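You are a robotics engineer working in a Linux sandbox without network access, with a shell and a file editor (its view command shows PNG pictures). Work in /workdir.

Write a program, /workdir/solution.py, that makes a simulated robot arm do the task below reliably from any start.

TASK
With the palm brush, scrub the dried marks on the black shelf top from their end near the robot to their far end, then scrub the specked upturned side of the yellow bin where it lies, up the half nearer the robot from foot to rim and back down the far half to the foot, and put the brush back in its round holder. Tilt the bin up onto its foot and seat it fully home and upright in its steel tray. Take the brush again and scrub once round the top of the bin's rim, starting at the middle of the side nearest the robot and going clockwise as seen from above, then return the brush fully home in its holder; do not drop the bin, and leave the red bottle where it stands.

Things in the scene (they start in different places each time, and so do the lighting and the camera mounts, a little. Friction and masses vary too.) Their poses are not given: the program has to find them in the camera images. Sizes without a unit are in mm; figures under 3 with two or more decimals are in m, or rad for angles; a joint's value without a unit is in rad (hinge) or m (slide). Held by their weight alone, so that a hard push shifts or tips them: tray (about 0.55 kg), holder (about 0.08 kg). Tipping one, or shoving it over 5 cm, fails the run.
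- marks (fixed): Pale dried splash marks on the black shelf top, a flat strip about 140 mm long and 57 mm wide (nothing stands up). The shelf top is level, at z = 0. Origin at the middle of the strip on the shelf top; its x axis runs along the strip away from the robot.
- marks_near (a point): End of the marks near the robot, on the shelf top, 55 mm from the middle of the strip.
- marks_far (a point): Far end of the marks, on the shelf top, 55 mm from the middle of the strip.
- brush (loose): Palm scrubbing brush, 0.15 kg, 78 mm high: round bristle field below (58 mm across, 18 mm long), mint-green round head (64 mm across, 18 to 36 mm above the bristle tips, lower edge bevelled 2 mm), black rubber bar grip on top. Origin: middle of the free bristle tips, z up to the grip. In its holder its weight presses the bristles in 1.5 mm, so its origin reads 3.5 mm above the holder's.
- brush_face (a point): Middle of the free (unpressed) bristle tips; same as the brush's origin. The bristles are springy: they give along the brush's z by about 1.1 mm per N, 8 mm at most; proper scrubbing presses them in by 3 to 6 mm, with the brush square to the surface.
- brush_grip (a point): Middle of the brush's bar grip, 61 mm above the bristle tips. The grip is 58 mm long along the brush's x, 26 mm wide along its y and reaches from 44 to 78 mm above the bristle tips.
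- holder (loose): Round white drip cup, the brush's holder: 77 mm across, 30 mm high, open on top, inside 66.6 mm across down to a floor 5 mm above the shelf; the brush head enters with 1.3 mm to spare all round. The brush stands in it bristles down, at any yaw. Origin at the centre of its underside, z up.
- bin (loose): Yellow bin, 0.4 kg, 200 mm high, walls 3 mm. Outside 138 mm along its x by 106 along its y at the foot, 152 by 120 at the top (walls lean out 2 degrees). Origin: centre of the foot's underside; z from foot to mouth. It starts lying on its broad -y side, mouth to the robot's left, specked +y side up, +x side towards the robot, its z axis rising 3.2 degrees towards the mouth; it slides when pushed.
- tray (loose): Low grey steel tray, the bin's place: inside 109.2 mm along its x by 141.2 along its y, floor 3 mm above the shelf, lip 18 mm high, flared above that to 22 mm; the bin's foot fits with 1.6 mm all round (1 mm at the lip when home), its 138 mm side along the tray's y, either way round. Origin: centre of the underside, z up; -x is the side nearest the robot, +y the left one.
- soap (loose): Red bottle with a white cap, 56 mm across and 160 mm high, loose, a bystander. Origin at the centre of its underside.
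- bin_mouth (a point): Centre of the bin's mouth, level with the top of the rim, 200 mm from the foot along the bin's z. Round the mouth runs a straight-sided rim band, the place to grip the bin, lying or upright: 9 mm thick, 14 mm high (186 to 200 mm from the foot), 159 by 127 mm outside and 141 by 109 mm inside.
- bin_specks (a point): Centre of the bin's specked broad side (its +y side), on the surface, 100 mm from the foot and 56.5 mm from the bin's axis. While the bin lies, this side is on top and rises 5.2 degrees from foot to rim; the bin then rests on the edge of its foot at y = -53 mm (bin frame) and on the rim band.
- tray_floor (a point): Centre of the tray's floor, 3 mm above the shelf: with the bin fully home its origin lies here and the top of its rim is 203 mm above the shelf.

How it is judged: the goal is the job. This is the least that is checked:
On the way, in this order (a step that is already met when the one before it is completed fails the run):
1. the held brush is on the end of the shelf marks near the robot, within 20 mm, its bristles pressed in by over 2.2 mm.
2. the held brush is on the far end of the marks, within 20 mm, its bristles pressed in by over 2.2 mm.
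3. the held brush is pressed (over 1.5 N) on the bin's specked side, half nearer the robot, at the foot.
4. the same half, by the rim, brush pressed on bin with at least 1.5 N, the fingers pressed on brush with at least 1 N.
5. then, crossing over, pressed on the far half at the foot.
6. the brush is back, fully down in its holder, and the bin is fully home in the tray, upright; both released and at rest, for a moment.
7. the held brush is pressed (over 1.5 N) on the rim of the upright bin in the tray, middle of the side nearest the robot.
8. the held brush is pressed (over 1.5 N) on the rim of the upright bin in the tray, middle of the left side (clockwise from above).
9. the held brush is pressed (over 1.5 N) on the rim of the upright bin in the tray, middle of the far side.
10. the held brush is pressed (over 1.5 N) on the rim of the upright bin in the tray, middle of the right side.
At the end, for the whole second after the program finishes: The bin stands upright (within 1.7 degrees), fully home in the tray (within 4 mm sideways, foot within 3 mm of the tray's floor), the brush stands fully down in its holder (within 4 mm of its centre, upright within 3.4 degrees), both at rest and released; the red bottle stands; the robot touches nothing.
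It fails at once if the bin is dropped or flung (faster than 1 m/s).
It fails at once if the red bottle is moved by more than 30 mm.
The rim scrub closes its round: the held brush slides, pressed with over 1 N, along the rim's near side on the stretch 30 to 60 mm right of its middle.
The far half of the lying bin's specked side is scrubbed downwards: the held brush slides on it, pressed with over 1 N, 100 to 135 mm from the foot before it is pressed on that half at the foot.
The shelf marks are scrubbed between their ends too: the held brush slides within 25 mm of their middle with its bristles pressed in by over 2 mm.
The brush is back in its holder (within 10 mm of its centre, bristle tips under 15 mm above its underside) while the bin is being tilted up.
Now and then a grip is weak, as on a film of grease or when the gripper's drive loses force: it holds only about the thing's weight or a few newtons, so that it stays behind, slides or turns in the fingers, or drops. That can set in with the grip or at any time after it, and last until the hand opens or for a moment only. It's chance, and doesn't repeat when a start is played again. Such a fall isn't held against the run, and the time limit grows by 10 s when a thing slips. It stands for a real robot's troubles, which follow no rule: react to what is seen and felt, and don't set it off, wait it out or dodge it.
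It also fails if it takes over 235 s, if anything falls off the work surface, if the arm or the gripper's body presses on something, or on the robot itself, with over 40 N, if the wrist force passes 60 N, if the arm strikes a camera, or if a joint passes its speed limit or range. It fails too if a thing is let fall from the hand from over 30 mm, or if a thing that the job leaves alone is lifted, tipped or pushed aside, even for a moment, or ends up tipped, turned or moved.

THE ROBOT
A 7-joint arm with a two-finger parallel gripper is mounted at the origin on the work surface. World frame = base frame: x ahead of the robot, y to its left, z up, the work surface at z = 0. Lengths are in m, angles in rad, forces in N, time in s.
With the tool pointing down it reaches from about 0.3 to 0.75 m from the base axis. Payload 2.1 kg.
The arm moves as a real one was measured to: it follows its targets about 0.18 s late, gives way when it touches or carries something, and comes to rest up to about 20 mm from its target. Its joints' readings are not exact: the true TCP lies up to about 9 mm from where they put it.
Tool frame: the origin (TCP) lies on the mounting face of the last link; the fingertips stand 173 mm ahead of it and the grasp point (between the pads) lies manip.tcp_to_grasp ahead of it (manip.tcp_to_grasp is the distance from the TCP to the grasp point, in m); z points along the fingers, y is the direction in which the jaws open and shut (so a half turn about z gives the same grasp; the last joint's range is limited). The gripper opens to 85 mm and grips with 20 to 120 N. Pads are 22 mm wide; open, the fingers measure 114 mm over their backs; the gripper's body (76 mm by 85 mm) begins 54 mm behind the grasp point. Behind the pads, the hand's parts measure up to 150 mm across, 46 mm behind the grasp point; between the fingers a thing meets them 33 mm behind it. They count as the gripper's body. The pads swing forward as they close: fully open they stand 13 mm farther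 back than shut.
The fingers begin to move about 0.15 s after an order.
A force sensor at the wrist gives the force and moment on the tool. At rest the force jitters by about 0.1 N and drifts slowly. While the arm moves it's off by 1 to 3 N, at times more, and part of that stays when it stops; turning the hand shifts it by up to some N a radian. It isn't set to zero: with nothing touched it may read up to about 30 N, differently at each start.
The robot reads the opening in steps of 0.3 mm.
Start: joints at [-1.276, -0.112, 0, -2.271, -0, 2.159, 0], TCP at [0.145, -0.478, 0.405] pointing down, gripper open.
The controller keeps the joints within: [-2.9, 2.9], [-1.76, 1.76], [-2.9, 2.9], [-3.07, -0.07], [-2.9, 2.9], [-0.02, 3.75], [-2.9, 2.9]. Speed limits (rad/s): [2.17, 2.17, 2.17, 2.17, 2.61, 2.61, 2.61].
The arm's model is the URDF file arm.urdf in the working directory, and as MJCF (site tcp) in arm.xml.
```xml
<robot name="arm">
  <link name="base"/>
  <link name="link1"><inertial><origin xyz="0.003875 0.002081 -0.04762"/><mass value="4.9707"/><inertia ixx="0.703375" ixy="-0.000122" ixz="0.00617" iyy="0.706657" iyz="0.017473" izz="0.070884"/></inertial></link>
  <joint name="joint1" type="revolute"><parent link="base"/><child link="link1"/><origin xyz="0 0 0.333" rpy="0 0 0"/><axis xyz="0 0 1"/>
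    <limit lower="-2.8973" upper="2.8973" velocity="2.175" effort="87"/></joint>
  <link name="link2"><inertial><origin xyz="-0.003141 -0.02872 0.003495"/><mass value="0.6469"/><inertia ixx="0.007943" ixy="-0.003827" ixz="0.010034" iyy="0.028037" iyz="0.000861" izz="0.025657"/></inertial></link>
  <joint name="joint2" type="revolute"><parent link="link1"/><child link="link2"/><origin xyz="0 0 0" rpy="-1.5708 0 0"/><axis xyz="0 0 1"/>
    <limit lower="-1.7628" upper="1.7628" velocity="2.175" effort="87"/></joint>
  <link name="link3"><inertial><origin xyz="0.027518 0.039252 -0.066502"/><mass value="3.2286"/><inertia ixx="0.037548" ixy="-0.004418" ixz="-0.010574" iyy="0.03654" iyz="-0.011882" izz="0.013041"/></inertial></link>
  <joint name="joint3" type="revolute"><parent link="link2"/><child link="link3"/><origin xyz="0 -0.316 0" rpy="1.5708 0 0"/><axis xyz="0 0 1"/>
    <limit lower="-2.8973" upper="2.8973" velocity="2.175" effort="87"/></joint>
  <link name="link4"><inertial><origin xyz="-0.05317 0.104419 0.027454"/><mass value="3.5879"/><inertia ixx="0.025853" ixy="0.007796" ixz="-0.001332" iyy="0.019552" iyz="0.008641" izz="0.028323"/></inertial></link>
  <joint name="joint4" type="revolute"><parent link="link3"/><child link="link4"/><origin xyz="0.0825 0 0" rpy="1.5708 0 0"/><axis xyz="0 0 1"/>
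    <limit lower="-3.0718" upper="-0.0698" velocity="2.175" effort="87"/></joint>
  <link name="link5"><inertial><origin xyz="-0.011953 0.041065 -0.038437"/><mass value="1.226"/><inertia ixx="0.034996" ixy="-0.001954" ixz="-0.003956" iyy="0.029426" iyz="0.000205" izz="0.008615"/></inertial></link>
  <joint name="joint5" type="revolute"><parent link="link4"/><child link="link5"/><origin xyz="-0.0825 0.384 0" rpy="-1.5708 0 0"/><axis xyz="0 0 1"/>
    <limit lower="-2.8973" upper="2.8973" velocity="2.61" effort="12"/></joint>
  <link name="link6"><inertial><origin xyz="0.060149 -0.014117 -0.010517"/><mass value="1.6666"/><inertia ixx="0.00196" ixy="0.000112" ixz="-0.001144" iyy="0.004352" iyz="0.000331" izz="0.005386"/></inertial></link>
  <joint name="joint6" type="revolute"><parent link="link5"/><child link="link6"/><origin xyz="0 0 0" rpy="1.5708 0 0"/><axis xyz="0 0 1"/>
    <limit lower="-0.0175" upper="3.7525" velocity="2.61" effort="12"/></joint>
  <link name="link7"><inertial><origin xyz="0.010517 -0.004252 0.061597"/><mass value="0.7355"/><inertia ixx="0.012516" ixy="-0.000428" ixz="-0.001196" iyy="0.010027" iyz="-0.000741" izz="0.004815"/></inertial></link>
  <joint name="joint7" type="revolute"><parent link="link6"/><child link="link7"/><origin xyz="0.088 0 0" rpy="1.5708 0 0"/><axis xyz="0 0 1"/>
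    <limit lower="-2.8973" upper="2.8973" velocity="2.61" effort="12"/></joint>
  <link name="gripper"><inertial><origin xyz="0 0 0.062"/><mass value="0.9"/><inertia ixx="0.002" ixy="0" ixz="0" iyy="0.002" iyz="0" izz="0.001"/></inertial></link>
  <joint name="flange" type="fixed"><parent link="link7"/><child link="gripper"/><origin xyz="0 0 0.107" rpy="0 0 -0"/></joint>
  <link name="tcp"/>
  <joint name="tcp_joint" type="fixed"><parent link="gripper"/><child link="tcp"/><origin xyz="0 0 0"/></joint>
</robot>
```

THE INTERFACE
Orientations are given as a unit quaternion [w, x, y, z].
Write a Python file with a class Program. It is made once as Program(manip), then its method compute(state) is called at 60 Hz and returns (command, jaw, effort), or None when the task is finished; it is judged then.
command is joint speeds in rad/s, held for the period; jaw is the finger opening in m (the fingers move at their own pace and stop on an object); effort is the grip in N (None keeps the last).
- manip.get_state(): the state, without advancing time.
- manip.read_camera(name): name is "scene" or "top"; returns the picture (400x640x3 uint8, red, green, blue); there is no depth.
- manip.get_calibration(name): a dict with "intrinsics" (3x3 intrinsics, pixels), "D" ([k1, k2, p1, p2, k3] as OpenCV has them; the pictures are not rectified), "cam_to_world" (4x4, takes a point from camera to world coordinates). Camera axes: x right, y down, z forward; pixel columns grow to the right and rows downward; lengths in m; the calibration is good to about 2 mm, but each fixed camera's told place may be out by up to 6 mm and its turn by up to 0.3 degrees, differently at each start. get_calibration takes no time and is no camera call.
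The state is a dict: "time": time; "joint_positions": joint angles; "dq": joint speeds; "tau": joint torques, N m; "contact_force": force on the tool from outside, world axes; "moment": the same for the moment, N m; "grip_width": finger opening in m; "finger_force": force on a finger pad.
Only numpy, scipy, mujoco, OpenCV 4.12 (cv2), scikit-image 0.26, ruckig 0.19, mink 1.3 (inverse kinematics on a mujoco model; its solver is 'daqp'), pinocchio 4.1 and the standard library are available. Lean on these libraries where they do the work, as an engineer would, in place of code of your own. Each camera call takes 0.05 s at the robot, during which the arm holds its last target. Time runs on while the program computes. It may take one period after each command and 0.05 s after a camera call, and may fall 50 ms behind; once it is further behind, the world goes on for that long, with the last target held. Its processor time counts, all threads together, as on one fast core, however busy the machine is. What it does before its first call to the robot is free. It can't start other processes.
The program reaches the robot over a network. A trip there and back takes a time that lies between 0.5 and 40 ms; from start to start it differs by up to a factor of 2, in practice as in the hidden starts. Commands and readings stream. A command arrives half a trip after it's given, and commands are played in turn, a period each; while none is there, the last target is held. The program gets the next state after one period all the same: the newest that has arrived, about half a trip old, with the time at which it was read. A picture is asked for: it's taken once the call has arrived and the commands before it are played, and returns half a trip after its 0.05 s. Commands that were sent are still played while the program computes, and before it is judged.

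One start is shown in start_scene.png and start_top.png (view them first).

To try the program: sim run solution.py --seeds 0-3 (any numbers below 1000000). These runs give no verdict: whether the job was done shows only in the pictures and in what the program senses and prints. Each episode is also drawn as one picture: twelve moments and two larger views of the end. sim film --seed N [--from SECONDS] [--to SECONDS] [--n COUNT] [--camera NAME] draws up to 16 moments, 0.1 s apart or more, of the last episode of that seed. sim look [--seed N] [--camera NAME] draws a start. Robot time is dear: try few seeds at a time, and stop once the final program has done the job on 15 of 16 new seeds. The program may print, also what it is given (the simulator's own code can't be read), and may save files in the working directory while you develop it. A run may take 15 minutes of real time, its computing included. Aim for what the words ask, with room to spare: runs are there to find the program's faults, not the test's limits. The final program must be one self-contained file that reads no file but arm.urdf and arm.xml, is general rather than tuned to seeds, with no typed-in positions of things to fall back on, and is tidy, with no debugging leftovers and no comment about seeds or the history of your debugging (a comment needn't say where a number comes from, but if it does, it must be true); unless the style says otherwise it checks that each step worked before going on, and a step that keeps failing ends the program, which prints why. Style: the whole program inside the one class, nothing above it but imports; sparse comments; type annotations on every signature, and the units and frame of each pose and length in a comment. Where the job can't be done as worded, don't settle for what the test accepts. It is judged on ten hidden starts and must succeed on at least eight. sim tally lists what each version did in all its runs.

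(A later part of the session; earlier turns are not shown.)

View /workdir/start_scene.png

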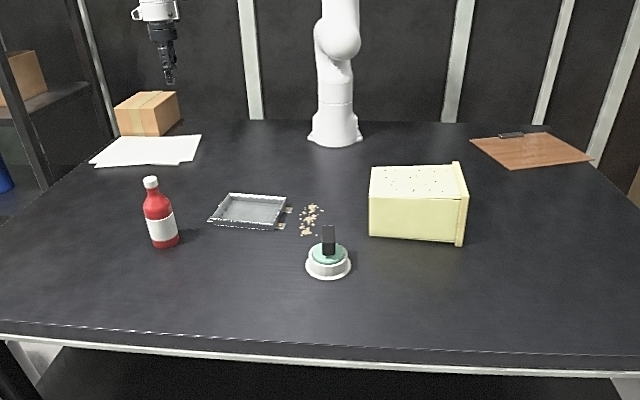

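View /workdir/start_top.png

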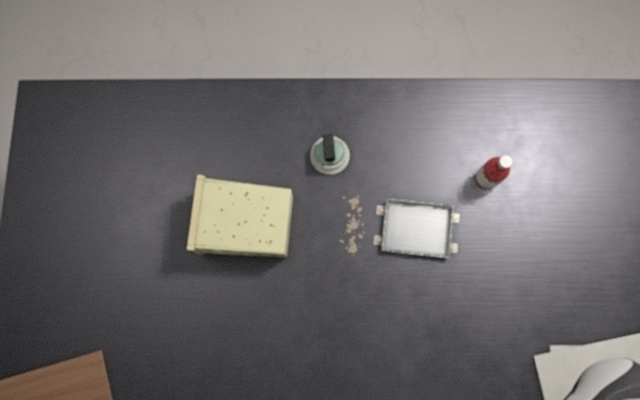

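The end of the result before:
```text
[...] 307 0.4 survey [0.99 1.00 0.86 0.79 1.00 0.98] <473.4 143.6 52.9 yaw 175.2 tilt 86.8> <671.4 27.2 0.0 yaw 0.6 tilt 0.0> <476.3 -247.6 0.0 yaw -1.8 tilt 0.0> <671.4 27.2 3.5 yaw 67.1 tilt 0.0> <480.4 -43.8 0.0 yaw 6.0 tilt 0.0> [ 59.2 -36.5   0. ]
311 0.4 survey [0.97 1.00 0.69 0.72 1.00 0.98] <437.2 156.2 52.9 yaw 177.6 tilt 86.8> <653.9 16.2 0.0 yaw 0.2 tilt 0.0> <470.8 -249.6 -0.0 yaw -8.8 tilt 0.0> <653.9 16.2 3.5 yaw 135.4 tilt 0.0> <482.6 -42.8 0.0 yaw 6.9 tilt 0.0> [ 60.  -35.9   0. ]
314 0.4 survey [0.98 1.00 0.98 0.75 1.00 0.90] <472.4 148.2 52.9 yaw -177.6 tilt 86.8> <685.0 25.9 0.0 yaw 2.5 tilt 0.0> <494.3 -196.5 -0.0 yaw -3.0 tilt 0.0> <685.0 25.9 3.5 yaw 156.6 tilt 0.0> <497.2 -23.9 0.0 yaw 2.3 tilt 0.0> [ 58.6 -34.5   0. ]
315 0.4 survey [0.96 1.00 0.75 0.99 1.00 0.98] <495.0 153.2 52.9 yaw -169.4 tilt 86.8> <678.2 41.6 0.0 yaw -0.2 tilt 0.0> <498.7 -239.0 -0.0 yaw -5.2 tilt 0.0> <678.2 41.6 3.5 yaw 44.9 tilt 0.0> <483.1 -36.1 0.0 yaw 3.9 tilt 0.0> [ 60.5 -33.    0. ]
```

```bash
cd /workdir/dev && cat > t10.py <<'P'
from t5 import *
def tile(p,views,im,cam,parts,T,txt,S=400):
    e=p.edges(views[cam],cam,parts,T,2);u=p.project(cam,p.apply(T,e[:,:3]));d=e[:,5]-(u*e[:,3:5]).sum(1)
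    ce=(u.max(0)+u.min(0))/2;s=S/(np.ptp(u,axis=0).max()*1.1+14)
    A=np.array([[s,0,S/2-s*ce[0]],[0,s,S/2-s*ce[1]]]);o=cv2.warpAffine(im[...,::-1],A,(S,S),flags=cv2.INTER_CUBIC)
    for a,n,dd,w in zip(u,e[:,3:5],d,e[:,6]):
        cv2.circle(o,tuple(np.int32(a*s+A[:,2])),1,(255,0,0),-1)
        if w>0 and abs(dd)>=1: cv2.circle(o,tuple(np.int32((a+n*dd)*s+A[:,2])),2,(0,0,255),-1)
        if w==0: cv2.circle(o,tuple(np.int32(a*s+A[:,2])),3,(255,0,255),1)
    cv2.putText(o,txt,(4,16),0,.6,(0,255,255));return o
if __name__=='__main__':
  tl=[]
  for a in sys.argv[1:]:
    i,cam,w=a.split(':');m=M(int(i));p=ns['Program'](m)
    try: p.survey()
    except Exception as e: print(i,e)
    k=['bin','holder','tray'].index(w);F=[f for f in p.F if len(f[2])==3][0];parts,T=F[2][k]
    tl.append(tile(p,p.look(frames=3),m.d[cam][0],cam,parts,T,a))
  while len(tl)%4: tl.append(tl[0]*0)
  cv2.imwrite('/tmp/a.png',np.vstack([np.hstack(tl[i:i+4]) for i in range(0,len(tl),4)]))
P
python3 t10.py 37:scene:bin 60:scene:bin 263:scene:bin 265:scene:bin 219:scene:bin 305:scene:bin 223:top:bin 235:top:bin 108:top:holder 108:scene:holder 311:top:tray 256:top:tray
```

View /tmp/a.png

```text
108 the bin, the holder or the tray does not look as described
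108 the bin, the holder or the tray does not look as described
```

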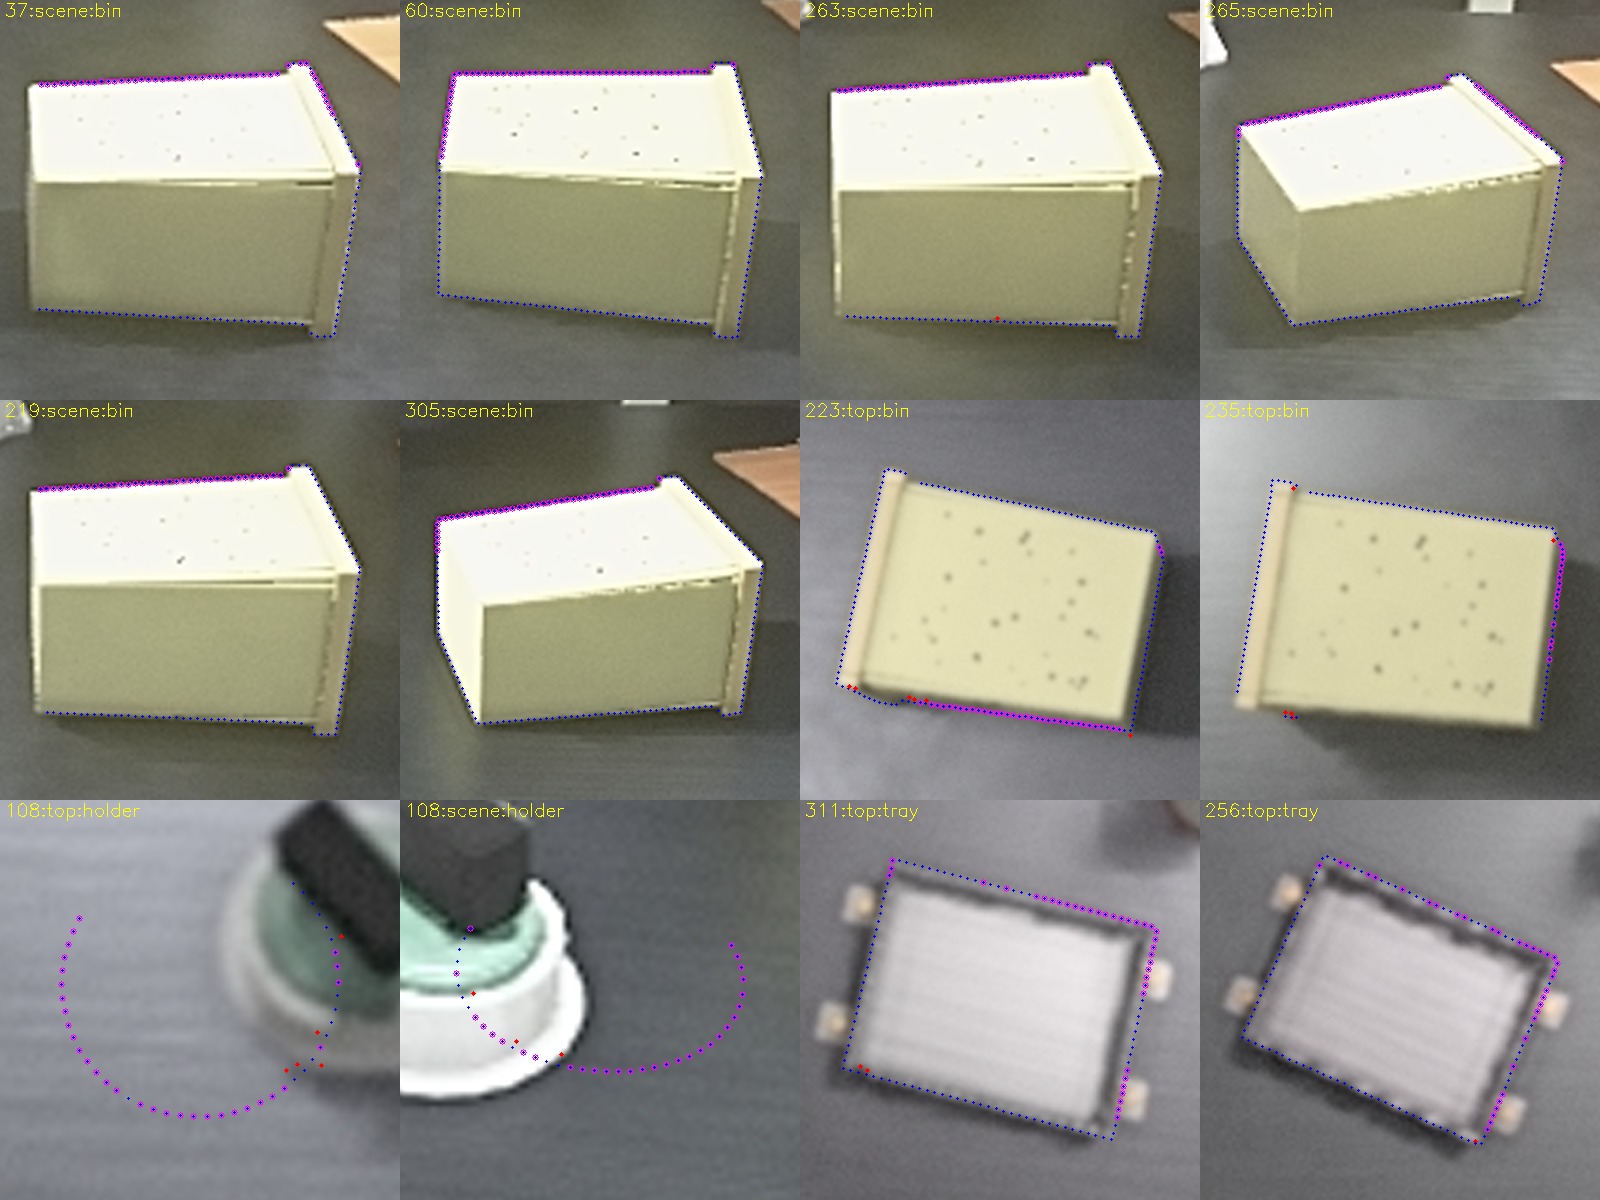

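```bash
cd /workdir && cp dev/noted.py dev/v3.py && python3 - <<'P'
p='dev/noted.py'; s=open(p).read()
def rep(a,b,n=1):
    global s
    assert s.count(a)==n,(a,s.count(a))
    s=s.replace(a,b)
a=s.index("    def find_holder("); b=s.index("    def find_marks(")
s=s[:a]+'''    def find_holder(self, views: Views, near: np.ndarray) -> np.ndarray:
        """Rough pose of the holder, within 60 mm of near. Glare can hide it from either camera."""
        radius = 0.002 * np.hypot(*np.mgrid[-28:29, -28:29])  # m
        ring, shelf = (radius > 0.034) & (radius < 0.045), (radius > 0.049) & (radius < 0.056)
        guesses = [near]
        for cam, view in views.items():
            white, points = self.plan_view(view["light"] - 3 * np.maximum(view["yellow"] - 10, 0), 0.01, cam)
            score = cv2.filter2D(white, -1, ring / ring.sum() - shelf / shelf.sum())
            score[np.linalg.norm((points - near)[..., :2], axis=-1) > 0.06] = -np.inf
            guesses.append(points.reshape(-1, 3)[score.argmax()])
        fits = [self.refit({cam: view}, self.holder_parts, self.pose(guess * (1, 1, 0)), self.SLIDING)
                for cam, view in views.items() for guess in guesses]
        return max(fits, key=lambda fit: fit[1])[0]

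'''+s[b:]
rep('''    def plan_view(self, image: np.ndarray, z: float) -> tuple[np.ndarray, np.ndarray]:
        """The top picture on a 2 mm world grid at height z, over the arm's reach, and the grid's points."""''',
'''    def plan_view(self, image: np.ndarray, z: float, cam: str = "top") -> tuple[np.ndarray, np.ndarray]:
        """The picture on a 2 mm world grid at height z (m), over the arm's reach, and the grid's points."""''')
rep('self.project("top", points).reshape(*x.shape, 2)','self.project(cam, points).reshape(*x.shape, 2)')
rep('''        holder = self.find_holder(views, self.on_plane("top", mint, 0.04)[0])
        guesses = [(self.bin_parts, lying, (8, 4)), (self.holder_parts, holder, (8, 4)),
                   (self.tray_parts, self.find_tray(views), (3,))]
        things = []
        for i, (parts, guess, reaches) in enumerate(guesses):
            T = self.refit(top, parts, guess, self.SLIDING, reaches)[0]
            things.append((parts, lambda x, T=T, i=3 * i: self.nudge(T, (x[i], x[i + 1], 0, 0, 0, x[i + 2]))))
''','''        guesses = [(self.bin_parts, self.refit(top, self.bin_parts, lying, self.SLIDING, (8, 4))[0]),
                   (self.holder_parts, self.find_holder(views, self.on_plane("top", mint, 0.04)[0])),
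                   (self.tray_parts, self.refit(top, self.tray_parts, self.find_tray(views), self.SLIDING, (3,))[0])]
        things = [(parts, lambda x, T=T, i=3 * i: self.nudge(T, (x[i], x[i + 1], 0, 0, 0, x[i + 2])))
                  for i, (parts, T) in enumerate(guesses)]
''')
rep("        if min(shares[:3]) < 0.5:\n","        if np.maximum(shares[:3], shares[3:]).min() < 0.6:\n")
rep('''"tan": r - b, "red": r - 1.6 * g}''','''"tan": r - b,
                          "red": r - g - np.maximum(g - b, 0)}''')
rep('''self.blob(views["top"]["red"] > 15, "bottle")''','''self.blob(views["top"]["red"] > 45, "bottle")''')
rep('''(views["top"]["red"] > 0)''','''(views["top"]["red"] > 35)''')
rep('''            trust = (colour > 4) * np.where(abs(contrast) > 15, 1, 0.5)
''','''            overexposed = light[:, :3].mean(1) > 235
            trust = ((colour > 4) | overexposed & (contrast > 40)) * np.where(abs(contrast) > 15, 1, 0.5)
''')
rep("misses.append(2 * self.sight_brush(self.look([\"scene\"]), 0.018))","misses.append(2 * self.sight_brush(self.look([\"scene\"]), 0.03))")
rep("(0.01, 0.01, 0.2), (8, 5, 3, 2))","(0.01, 0.01, 0.2), (12, 8, 5, 3, 2))")
rep('''yield from self.pick("brush", grip, 0.07)''','''yield from self.pick("brush", grip, 0.085 if from_holder else 0.07)''')
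open(p,'w').write(s)
P
cd dev; cat > t11.py <<'P'
from t5 import *
import multiprocessing as mp
old={};exec(open('dev/v3.py').read()+open('dev/wrap.txt').read(),old)
def f(i):
    out=[]
    for n in (old,ns):
        m=M(i);p=n['Program'](m);t=time.process_time()
        try: p.survey(); out.append(np.r_[p.bin[:2,3],p.holder[:2,3],p.tray[:2,3],p.marks[:2,3],p.bottle[:2],p.yaw(p.brush)/1e3*57.3,p.yaw(p.marks)/1e3*57.3]*1e3)
        except Exception as e: out.append(np.full(12,np.nan)); print(i,n is ns,repr(e))
        t=time.process_time()-t
    red=p.look(['top'],3)['top']['red'];u=p.project('top',p.bottle+(0,0,.1))[0].astype(int);a=red[u[1]-30:u[1]+30,u[0]-30:u[0]+30].max();red[u[1]-35:u[1]+35,u[0]-35:u[0]+35]=0
    return i,out[0],out[1],[f for f in p.F if len(f[2])==3][0][3],t,a,red.max()
ids=list(range(64))+[108,109,110]+list(range(200,320))
R=mp.Pool(4).map(f,ids)
np.set_printoptions(precision=2,suppress=True,linewidth=200)
D=np.array([r[2]-r[1] for r in R]);print('diff max',np.nanmax(abs(D),0));print('shares min',np.min([r[3] for r in R],0),'t',max(r[4] for r in R),'red',min(r[5] for r in R),max(r[6] for r in R))
N=np.array([r[2] for r in R]);print(np.nanmin(N,0),np.nanmax(N,0),sep='\n')
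for r,d in zip(R,D):
    if not abs(d[:8]).max()<1.5 or min(r[3])<.72: print(r[0],d,np.array(r[3]),r[2] if np.isnan(d[0]) else '')
P
python3 t11.py
```

```text
253 False Trouble('the bottle is not in sight')
34 False Trouble('the bottle is not in sight')
108 False Trouble('the bin, the holder or the tray does not look as described')
diff max [  0.8    0.87   0.96   0.6    1.19   1.11   1.33   0.59  15.38   8.29 179.66   0.22]
shares min [0.74 0.91 0.69 0.86 0.84 0.9 ] t 8.468411432000003 red 60.0 23.333344
[ 425.92   98.42  643.05  -32.02  446.71 -257.68  470.53  -50.03  579.64 -364.9    -4.77   -9.8 ]
[ 509.08  160.57  689.31   51.17  511.41 -177.27  505.      2.94  611.85 -325.4   174.56    7.69]
34 [nan nan nan nan nan nan nan nan nan nan nan nan] [0.96 1.   0.83 1.   1.   0.95] [ 502.15  102.99  644.14   36.16  496.43 -249.48  488.51   -4.17  589.9  -356.01   62.97    2.48]
108 [nan nan nan nan nan nan nan nan nan nan nan nan] [1.   0.91 0.96 0.98 1.   0.96] [ 454.9   114.11  680.46   21.11  471.01 -249.64  482.99  -17.96  585.03 -339.86   42.56   -0.13]
253 [nan nan nan nan nan nan nan nan nan nan nan nan] [0.99 1.   0.84 0.99 1.   0.96] [ 465.87  136.7   653.11   17.74  490.03 -204.22  477.23  -16.41  599.35 -329.24  166.42   -5.  ]
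256 [ 0.09  0.03  0.08  0.03  0.1   0.07  0.    0.01  1.36 -1.2   0.05  0.01] [0.98 1.   0.71 1.   1.   0.98] 
311 [-0.57  0.52 -0.46  0.31 -0.55  0.21 -0.57  0.29  0.47 -0.35  0.13 -0.12] [0.98 1.   0.69 0.98 1.   0.97]
```

```bash
cd /workdir/dev && cat > t12.py <<'P'
from t5 import *
ids=list(range(24,64))+[108,109,110]+list(range(200,320))
tl=[];ts=[]
for i in ids:
    m=M(i);p=ns['Program'](m);t=time.process_time();p.survey();ts.append(time.process_time()-t)
    im=cv2.resize(m.d['top'][0][...,::-1],None,fx=1.5,fy=1.5,interpolation=cv2.INTER_CUBIC)
    for P,c in ((p.apply(p.marks,[[-.055,0,0],[0,0,0],[.055,0,0]]),(0,0,255)),(p.apply(p.brush,p.box(.056,.024,.077)),(0,255,255))):
        for u in p.project('top',P): cv2.circle(im,tuple(np.round((u*1.5+.25)*8).astype(int)),14,c,-1,cv2.LINE_AA,3)
    u=(p.project('top',p.marks[:3,3])[0]*1.5).astype(int);v=(p.project('top',p.brush[:3,3])[0]*1.5).astype(int)
    o=np.vstack([im[v[1]-42:v[1]+28,v[0]-36:v[0]+36],im[u[1]-62:u[1]+62,u[0]-36:u[0]+36]]);cv2.putText(o,str(i),(0,82),0,.4,(255,255,0));tl.append(o)
print(max(ts),np.median(ts))
while len(tl)%21: tl.append(tl[0]*0)
cv2.imwrite('/tmp/a.png',np.vstack([np.hstack(tl[i:i+21]) for i in range(0,len(tl),21)]))
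P
OMP_NUM_THREADS=1 OPENBLAS_NUM_THREADS=1 python3 t12.py
```

View /tmp/a.png

```text
1.9450428160000115 1.2861786779999989
```

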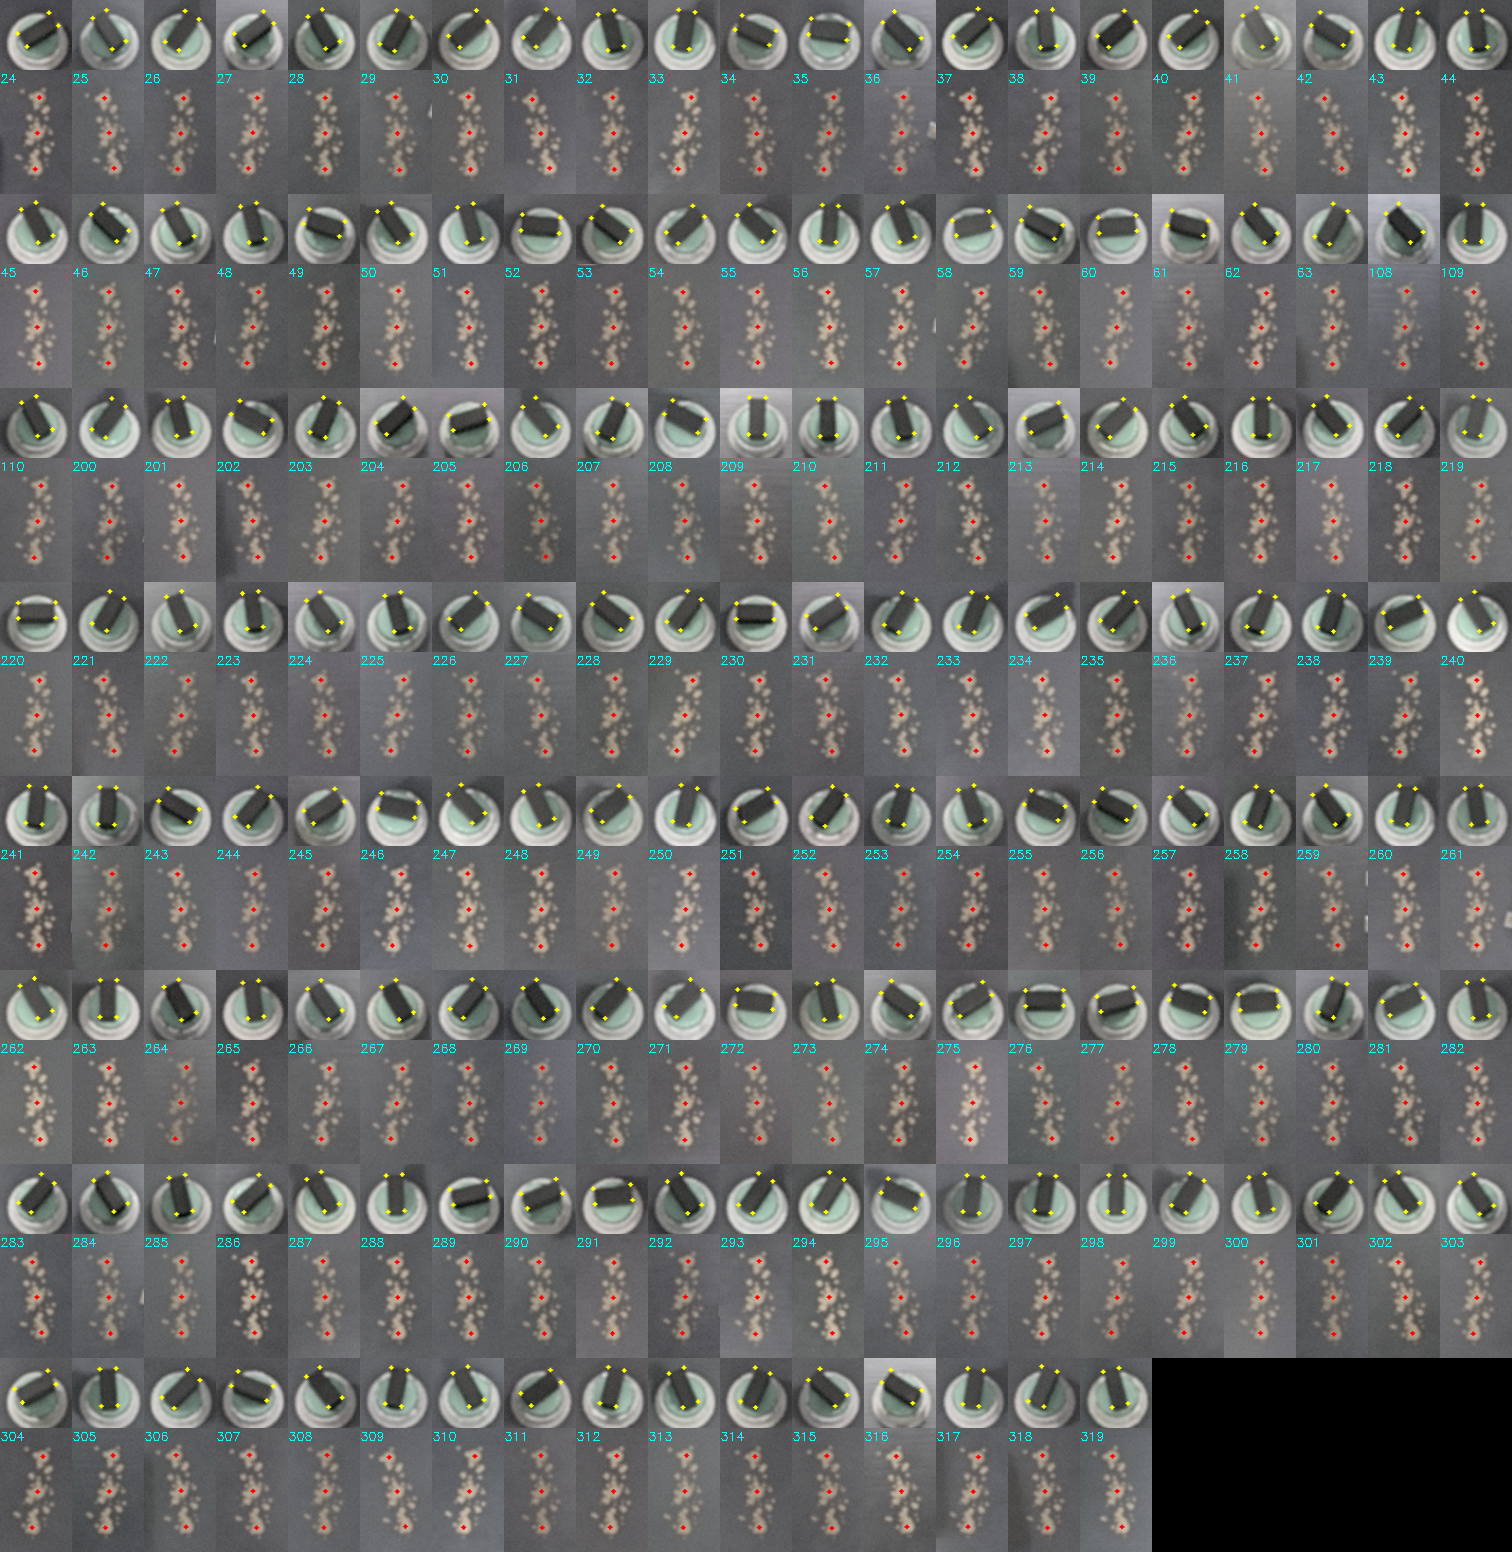

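```bash
cd /workdir/dev && cat dry.py; cat > t13.py <<'P'
from t5 import *
import multiprocessing as mp
def f(i):
    m=M(i);p=ns['Program'](m);p.survey();b,h,t,br=p.bin,p.holder,p.tray,p.brush
    p.travel=lambda *a:iter(());p.holder=p.pose((np.cos(i)*.03,np.sin(i)*.03,0))@h
    try:
        for _ in p.take_stock(): pass
    except Exception as e: return i,repr(e)
    d=[np.linalg.norm((x-y)[:3,3])*1e3 for x,y in ((b,p.bin),(h,p.holder),(t,p.tray))];dy=abs((np.degrees(p.yaw(br)-p.yaw(p.brush))+90)%180-90)
    if max(d)>1 or dy>3 or not p.brush_is_home(): return i,np.round(d,1),dy,p.N[1:]
ids=list(range(64))+[108,109,110]+list(range(200,320))
for r in mp.Pool(4).map(f,ids):
    if r: print(r)
P
OMP_NUM_THREADS=1 OPENBLAS_NUM_THREADS=1 python3 t13.py
```

```text
# kinematic dry run of the bin steps and scrub paths on random layouts, sensing stubbed out
from t5 import *
np.set_printoptions(precision=2,suppress=True,linewidth=200)
B=ns['_Base'];rng=np.random.default_rng(int(sys.argv[1]));U=rng.uniform
class D(B):
    def look(s,*a,**k): return {}
    def refit(s,v,p,g,*a): return g,[1,1]
    def sight_brush(s,*a): return np.zeros(2)
    def sight_bin(s,*a): pass
    def close(s,name,w,o): s.held=name;s.held_width=w;yield
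    def lower(s,d,v,f): yield from s.glide(s.pose((0,0,.003-(s.aim()@s.in_hand)[2,3]))@s.aim())
    def take_stock(s): yield from s.travel(s.down((0.22, -0.4, 0.28), s.WORK_YAW), 0.07)
    def scrub(s,S,c,p,yaw):
        yield from s.carry(s.placing(S,(*c[0],.016),yaw))
        for k in c: yield from s.glide(s.placing(S,(*k,0),yaw),.1)
    def rim_grip(s,*a): return super().rim_grip(*a)
    def pick(s,n,g,*a): s.P.append(round(np.degrees(np.arccos(min(1,-g[2,2]))))); yield from super().pick(n,g,*a)
for n in range(int(sys.argv[2])):
    p=D(M(0));p.P=[];yw=U(-10,20)
    p.bin=p.lying_bin((U(.41,.53),U(.19,.27)),np.radians(yw),1);p.holder=p.pose((U(.64,.69),U(-.02,.055),0));p.tray=p.pose((U(.44,.51),U(-.27,-.17),0),(0,0,np.radians(U(-28,5))))
    p.bottle=np.array([.6,-.36,0]);p.marks=p.pose((.485,U(-.05,0),0),(0,0,U(-.2,.1)));p.brush=p.pose(p.holder[:3,3]+[0,0,.0035],(0,0,U(0,np.pi)))
    Q=[];Z=[];C=[];b0=p.bin[:2,3];msg='ok'
    try:
      for st in (p.scrub_marks,p.scrub_side,p.stow_brush,p.seat_bin,p.scrub_rim,p.stow_brush,p.finish):
        for _ in st():
            p.state=dict(p.state,joint_positions=p.q,dq=np.zeros(7));p.wrenches.append(np.zeros(6));Q.append(p.q);h=p.aim();Z.append(p.data.xpos[4:,2].min())
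            if p.held=='bin' and h[2,2]<-.99 and len(p.P)==3 and len(Q)%6==0:
                o=p.bin;p.bin=h@p.in_hand;C.append(p.room(p.holder[:3,3],['bin'])[0]-.033);p.bin=o
    except B.Trouble as e: msg=st.__name__+str(e)
    Q=np.array(Q);print(msg,b0,round(yw),p.P,'T%.0f'%(len(Q)/60),Q.min(0),Q.max(0),'v%.2f a%.1f'%(abs(np.diff(Q,axis=0)).max()*60,abs(np.diff(Q,2,axis=0)).max()*3600),'z%.2f'%min(Z),'c%.0f'%(min(C,default=0)*1e3))
(1, array([1.6, 0. , 0. ]), np.float64(0.016036966436601574), ['0.4 bin <438.1 127.3 54.3 yaw 177.9 tilt 87.0> [0.99 0.98]', '0.4 brush <667.5 50.0 1.6 yaw 12.7 tilt 3.1> 938.43', '0.4 stock <438.1 127.3 54.3 yaw 177.9 tilt 87.0> <466.6 -193.9 -0.0 yaw -14.5 tilt 0.0> <664.0 49.0 -0.0 yaw -1.4 tilt 0.0> <664.0 49.0 3.5 yaw 12.8 tilt 0.0>'])
(12, array([1.3, 0. , 0. ]), np.float64(0.18712864707924837), ['0.4 bin <468.4 158.0 54.0 yaw 176.0 tilt 87.1> [0.98 1.00]', '0.4 brush <659.2 47.7 5.9 yaw 107.8 tilt 5.1> 834.88', '0.4 stock <468.4 158.0 54.0 yaw 176.0 tilt 87.1> <455.4 -235.0 -0.0 yaw -14.6 tilt 0.0> <654.9 48.4 0.0 yaw -0.4 tilt 0.0> <654.9 48.4 3.5 yaw -72.3 tilt 0.0>'])
(23, array([1.1, 0.1, 0. ]), np.float64(0.3278499509756898), ['0.4 bin <472.0 141.4 53.7 yaw -169.7 tilt 87.0> [0.99 1.00]', '0.4 brush <677.3 20.5 5.5 yaw 118.7 tilt 4.7> 1037.26', '0.4 stock <472.0 141.4 53.7 yaw -169.7 tilt 87.0> <450.8 -222.9 -0.0 yaw -16.3 tilt 0.0> <673.5 21.3 0.0 yaw 1.6 tilt 0.0> <673.5 21.3 3.5 yaw 119.9 tilt 0.0>'])
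(24, array([1., 0., 0.]), np.float64(0.0340480131821721), ['0.4 bin <431.2 124.4 53.7 yaw 176.1 tilt 87.0> [0.94 1.00]', '0.4 brush <655.6 7.7 5.3 yaw 120.0 tilt 0.0> 783.98', '0.4 stock <431.2 124.4 53.7 yaw 176.1 tilt 87.0> <504.0 -251.3 0.0 yaw -10.5 tilt 0.0> <656.5 8.5 0.0 yaw -2.6 tilt 0.0> <656.5 8.5 3.5 yaw 125.6 tilt 0.0>'])
(39, array([1.1, 0. , 0. ]), np.float64(0.19626610327912886), ['0.4 bin <477.2 160.3 53.8 yaw 174.4 tilt 87.1> [0.97 1.00]', '0.4 brush <672.4 15.1 6.1 yaw 131.9 tilt 4.8> 955.58', '0.4 stock <477.2 160.3 53.8 yaw 174.4 tilt 87.1> <464.1 -239.6 -0.0 yaw -13.8 tilt 0.0> <668.5 15.2 0.0 yaw 1.2 tilt 0.0> <668.5 15.2 3.5 yaw 134.1 tilt 0.0>'])
(43, array([1.1, 0. , 0. ]), np.float64(0.023982204071614888), ['0.4 bin <453.3 157.8 53.9 yaw -174.7 tilt 87.1> [0.96 0.99]', '0.4 brush <671.5 -24.3 5.8 yaw 167.6 tilt 2.1> 640.59', '0.4 stock <453.3 157.8 53.9 yaw -174.7 tilt 87.1> <464.8 -237.0 -0.0 yaw -26.0 tilt 0.0> <671.0 -25.7 0.0 yaw -1.3 tilt 0.0> <671.0 -25.7 3.5 yaw 168.1 tilt 0.0>'])
(56, array([1.4, 0. , 0. ]), np.float64(0.000989690766914464), ['0.4 bin <461.3 111.1 54.2 yaw -170.4 tilt 87.0> [0.99 0.96]', '0.4 brush <679.0 -29.0 6.9 yaw -5.2 tilt 2.0> 800.30', '0.4 stock <461.3 111.1 54.2 yaw -170.4 tilt 87.0> <505.0 -256.7 -0.0 yaw -0.8 tilt 0.0> <679.7 -30.2 -0.0 yaw -1.2 tilt 0.0> <679.7 -30.2 3.5 yaw -5.4 tilt 0.0>'])
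(61, array([1.1, 0. , 0. ]), np.float64(0.0020722253083391706), ['0.4 bin <439.0 151.0 53.7 yaw 171.8 tilt 86.9> [0.91 1.00]', '0.4 brush <666.1 32.3 3.5 yaw 73.2 tilt 4.5> 963.09', '0.4 stock <439.0 151.0 53.7 yaw 171.8 tilt 86.9> <484.4 -206.1 -0.0 yaw -14.4 tilt 0.0> <662.3 32.3 0.0 yaw -2.9 tilt 0.0> <662.3 32.3 3.5 yaw 73.3 tilt 0.0>'])
(233, array([1.2, 0. , 0. ]), np.float64(0.09332468500019786), ['0.4 bin <460.2 151.6 53.9 yaw 172.3 tilt 87.1> [0.93 0.98]', '0.4 brush <653.9 15.3 1.1 yaw 159.9 tilt 5.0> 834.73', '0.4 stock <460.2 151.6 53.9 yaw 172.3 tilt 87.1> <498.5 -222.8 0.0 yaw -5.1 tilt 0.0> <649.1 15.5 -0.0 yaw -1.0 tilt 0.0> <649.1 15.5 3.5 yaw 160.4 tilt 0.0>'])
(237, array([1.6, 0. , 0. ]), np.float64(0.04781754671680005), ['0.4 bin <462.8 125.6 54.2 yaw 177.2 tilt 87.2> [0.98 1.00]', '0.4 brush <667.0 -22.3 3.2 yaw 162.7 tilt 3.8> 782.58', '0.4 stock <462.8 125.6 54.2 yaw 177.2 tilt 87.2> <451.0 -234.2 -0.0 yaw -25.9 tilt 0.0> <663.4 -21.3 0.0 yaw -0.6 tilt 0.0> <663.4 -21.3 3.5 yaw 162.1 tilt 0.0>'])
(238, array([1.1, 0. , 0. ]), np.float64(0.04099509006464075), ['0.4 bin <463.1 143.3 53.9 yaw 178.2 tilt 87.1> [0.93 0.98]', '0.4 brush <662.6 40.1 5.9 yaw 165.4 tilt 3.0> 819.78', '0.4 stock <463.1 143.3 53.9 yaw 178.2 tilt 87.1> <508.8 -199.4 -0.0 yaw -9.8 tilt 0.0> <662.3 38.2 0.0 yaw -0.3 tilt 0.0> <662.3 38.2 3.5 yaw 165.8 tilt 0.0>'])
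(239, array([1.1, 0. , 0. ]), np.float64(0.01243536193453565), ['0.4 bin <505.5 142.0 53.9 yaw 174.4 tilt 87.1> [0.98 0.99]', '0.4 brush <647.7 -13.1 6.8 yaw 112.6 tilt 5.3> 822.99', '0.4 stock <505.5 142.0 53.9 yaw 174.4 tilt 87.1> <454.1 -222.0 -0.0 yaw -17.8 tilt 0.0> <643.6 -11.6 0.0 yaw -0.1 tilt 0.0> <643.6 -11.6 3.5 yaw 114.8 tilt 0.0>'])
(262, array([1., 0., 0.]), np.float64(0.03512415792513934), ['0.4 bin <461.2 118.0 53.9 yaw -176.7 tilt 87.0> [0.97 0.91]', '0.4 brush <680.7 23.8 2.2 yaw 27.7 tilt 2.1> 783.33', '0.4 stock <461.2 118.0 53.9 yaw -176.7 tilt 87.0> <475.1 -202.0 -0.0 yaw -4.9 tilt 0.0> <678.0 22.8 -0.0 yaw -1.4 tilt 0.0> <678.0 22.8 3.5 yaw 27.8 tilt 0.0>'])
(264, array([1., 0., 0.]), np.float64(0.08088934904453993), ['0.4 bin <434.0 117.7 53.7 yaw -177.4 tilt 87.0> [0.94 1.00]', '0.4 brush <663.2 8.5 4.4 yaw 28.5 tilt 2.6> 990.28', '0.4 stock <434.0 117.7 53.7 yaw -177.4 tilt 87.0> <488.2 -228.5 -0.0 yaw -0.9 tilt 0.0> <661.5 8.8 0.0 yaw 6.3 tilt 0.0> <661.5 8.8 3.5 yaw 27.9 tilt 0.0>'])
(311, array([1.2, 0. , 0. ]), np.float64(0.6700180317052684), ['0.4 bin <437.1 156.5 54.0 yaw 177.5 tilt 87.1> [0.95 0.98]', '0.4 brush <657.9 15.7 3.9 yaw 135.5 tilt 4.7> 934.27', '0.4 stock <437.1 156.5 54.0 yaw 177.5 tilt 87.1> <470.2 -249.4 -0.0 yaw -8.7 tilt 0.0> <653.4 16.4 0.0 yaw -11.7 tilt 0.0> <653.4 16.4 3.5 yaw 136.2 tilt 0.0>'])
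(319, array([1.2, 0. , 0. ]), np.float64(0.03228091631402208), ['0.4 bin <439.2 113.7 53.8 yaw 172.5 tilt 87.0> [0.97 0.99]', '0.4 brush <651.3 42.0 7.8 yaw 15.0 tilt 0.0> 775.08', '0.4 stock <439.2 113.7 53.8 yaw 172.5 tilt 87.0> <502.1 -241.5 0.0 yaw -9.9 tilt 0.0> <648.7 43.0 0.0 yaw 3.0 tilt 0.0> <648.7 43.0 3.5 yaw 12.9 tilt 0.0>'])
```

```bash
cd /workdir/dev && cat > dry2.py <<'P'
from t5 import *
import multiprocessing as mp
B=ns['_Base']
class D(B):
    def look(s,*a,**k): return {}
    def refit(s,v,p,g,*a): return g,[1,1]
    def sight_brush(s,*a): return np.zeros(2)
    def sight_bin(s,*a): pass
    def note(s,*a):
        if a[0]=='drawn': s.dr=np.linalg.norm(a[1])
    def close(s,name,w,o): s.held=name;s.held_width=w;yield
    def lower(s,d,v,f): yield from s.glide(s.pose((0,0,.003-(s.aim()@s.in_hand)[2,3]))@s.aim())
    def take_stock(s): yield from s.travel(s.down((0.22, -0.4, 0.28), s.WORK_YAW), 0.07)
    def scrub(s,S,c,p,yaw):
        yield from s.carry(s.placing(S,(*c[0],.016),yaw))
        for k in c: yield from s.glide(s.placing(S,(*k,0),yaw),.1)
    def pick(s,n,g,*a): s.P.append(n); yield from super().pick(n,g,*a)
def f(i):
    v=B(M(i));v.survey();p=D(M(i));p.P=[];p.dr=0
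    for k in 'bin holder tray bottle marks brush'.split(): setattr(p,k,getattr(v,k))
    Q=[];C=[9];Bo=[9];Br=[9];msg='ok'
    try:
      for st in (p.scrub_marks,p.scrub_side,p.stow_brush,p.seat_bin,p.scrub_rim,p.leave_rim,p.stow_brush,p.finish):
        for _ in st():
            p.state=dict(p.state,joint_positions=p.q,dq=np.zeros(7));p.wrenches.append(np.zeros(6));Q.append(p.q)
            if len(Q)%6: continue
            h=p.aim()
            if p.held=='bin' and len(p.P)==3 and h[2,2]<-.99 and (h@p.in_hand)[2,2]>.99:
                o=p.bin;p.bin=h@p.in_hand;C.append(p.room(p.holder[:3,3],['bin'])[0]-.033);Bo.append(p.room(p.bottle,['bin'])[0]-.028);p.bin=o
            if p.held=='brush':
                b=(h@p.in_hand)[:3,3]
                if b[2]<.165: Br.append(p.room(b,['bottle'])[0]-.032)
    except B.Trouble as e: msg=st.__name__+str(e)
    Q=np.array(Q);return i,msg,np.r_[min(C),min(Bo),min(Br),p.dr]*1e3,Q.min(0),Q.max(0),abs(np.diff(Q,axis=0)).max()*60
ids=list(range(64))+[108,109,110]+list(range(200,320))
R=mp.Pool(4).map(f,ids)
np.set_printoptions(precision=2,suppress=True,linewidth=200)
print([r[:2] for r in R if r[1]!='ok']);A=np.array([r[2] for r in R]);print(np.percentile(A,[0,2,10,50,100],axis=0));print(np.min([r[3] for r in R],0),np.max([r[4] for r in R],0),max(r[5] for r in R))
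print([(r[0],r[2]) for r in R if r[2][:3].min()<12 or r[2][3]>0])
P
time OMP_NUM_THREADS=1 OPENBLAS_NUM_THREADS=1 python3 dry2.py
```

```text
[]
[[ 19.2   -0.78 214.63   0.  ]
 [ 27.67  10.84 223.99   0.  ]
 [ 47.17  26.18 235.26   0.  ]
 [ 84.15  56.72 256.24   0.  ]
 [139.75 104.13 296.95  20.  ]]
[-1.28 -0.6  -0.05 -2.85 -0.72  1.08 -2.36] [ 1.14  1.21  0.07 -0.71  0.95  2.73  2.76] 1.2961587924935714
[(21, array([114.71,  10.07, 252.32,   0.  ])), (29, array([ 31.9 ,  65.45, 257.99,  20.  ])), (34, array([ 26.49,  12.41, 270.86,  20.  ])), (46, array([124.72,   9.18, 222.32,   0.  ])), (53, array([ 28.13,  56.03, 282.01,  20.  ])), (56, array([ 94.97,  -0.78, 229.15,   0.  ])), (258, array([ 55.48,  11.14, 235.36,   0.  ])), (273, array([ 19.2 ,  61.4 , 280.45,  20.  ])), (319, array([105.22,   5.89, 245.05,   0.  ]))]

real	3m13.241s
user	11m58.821s
sys	0m18.431s
```

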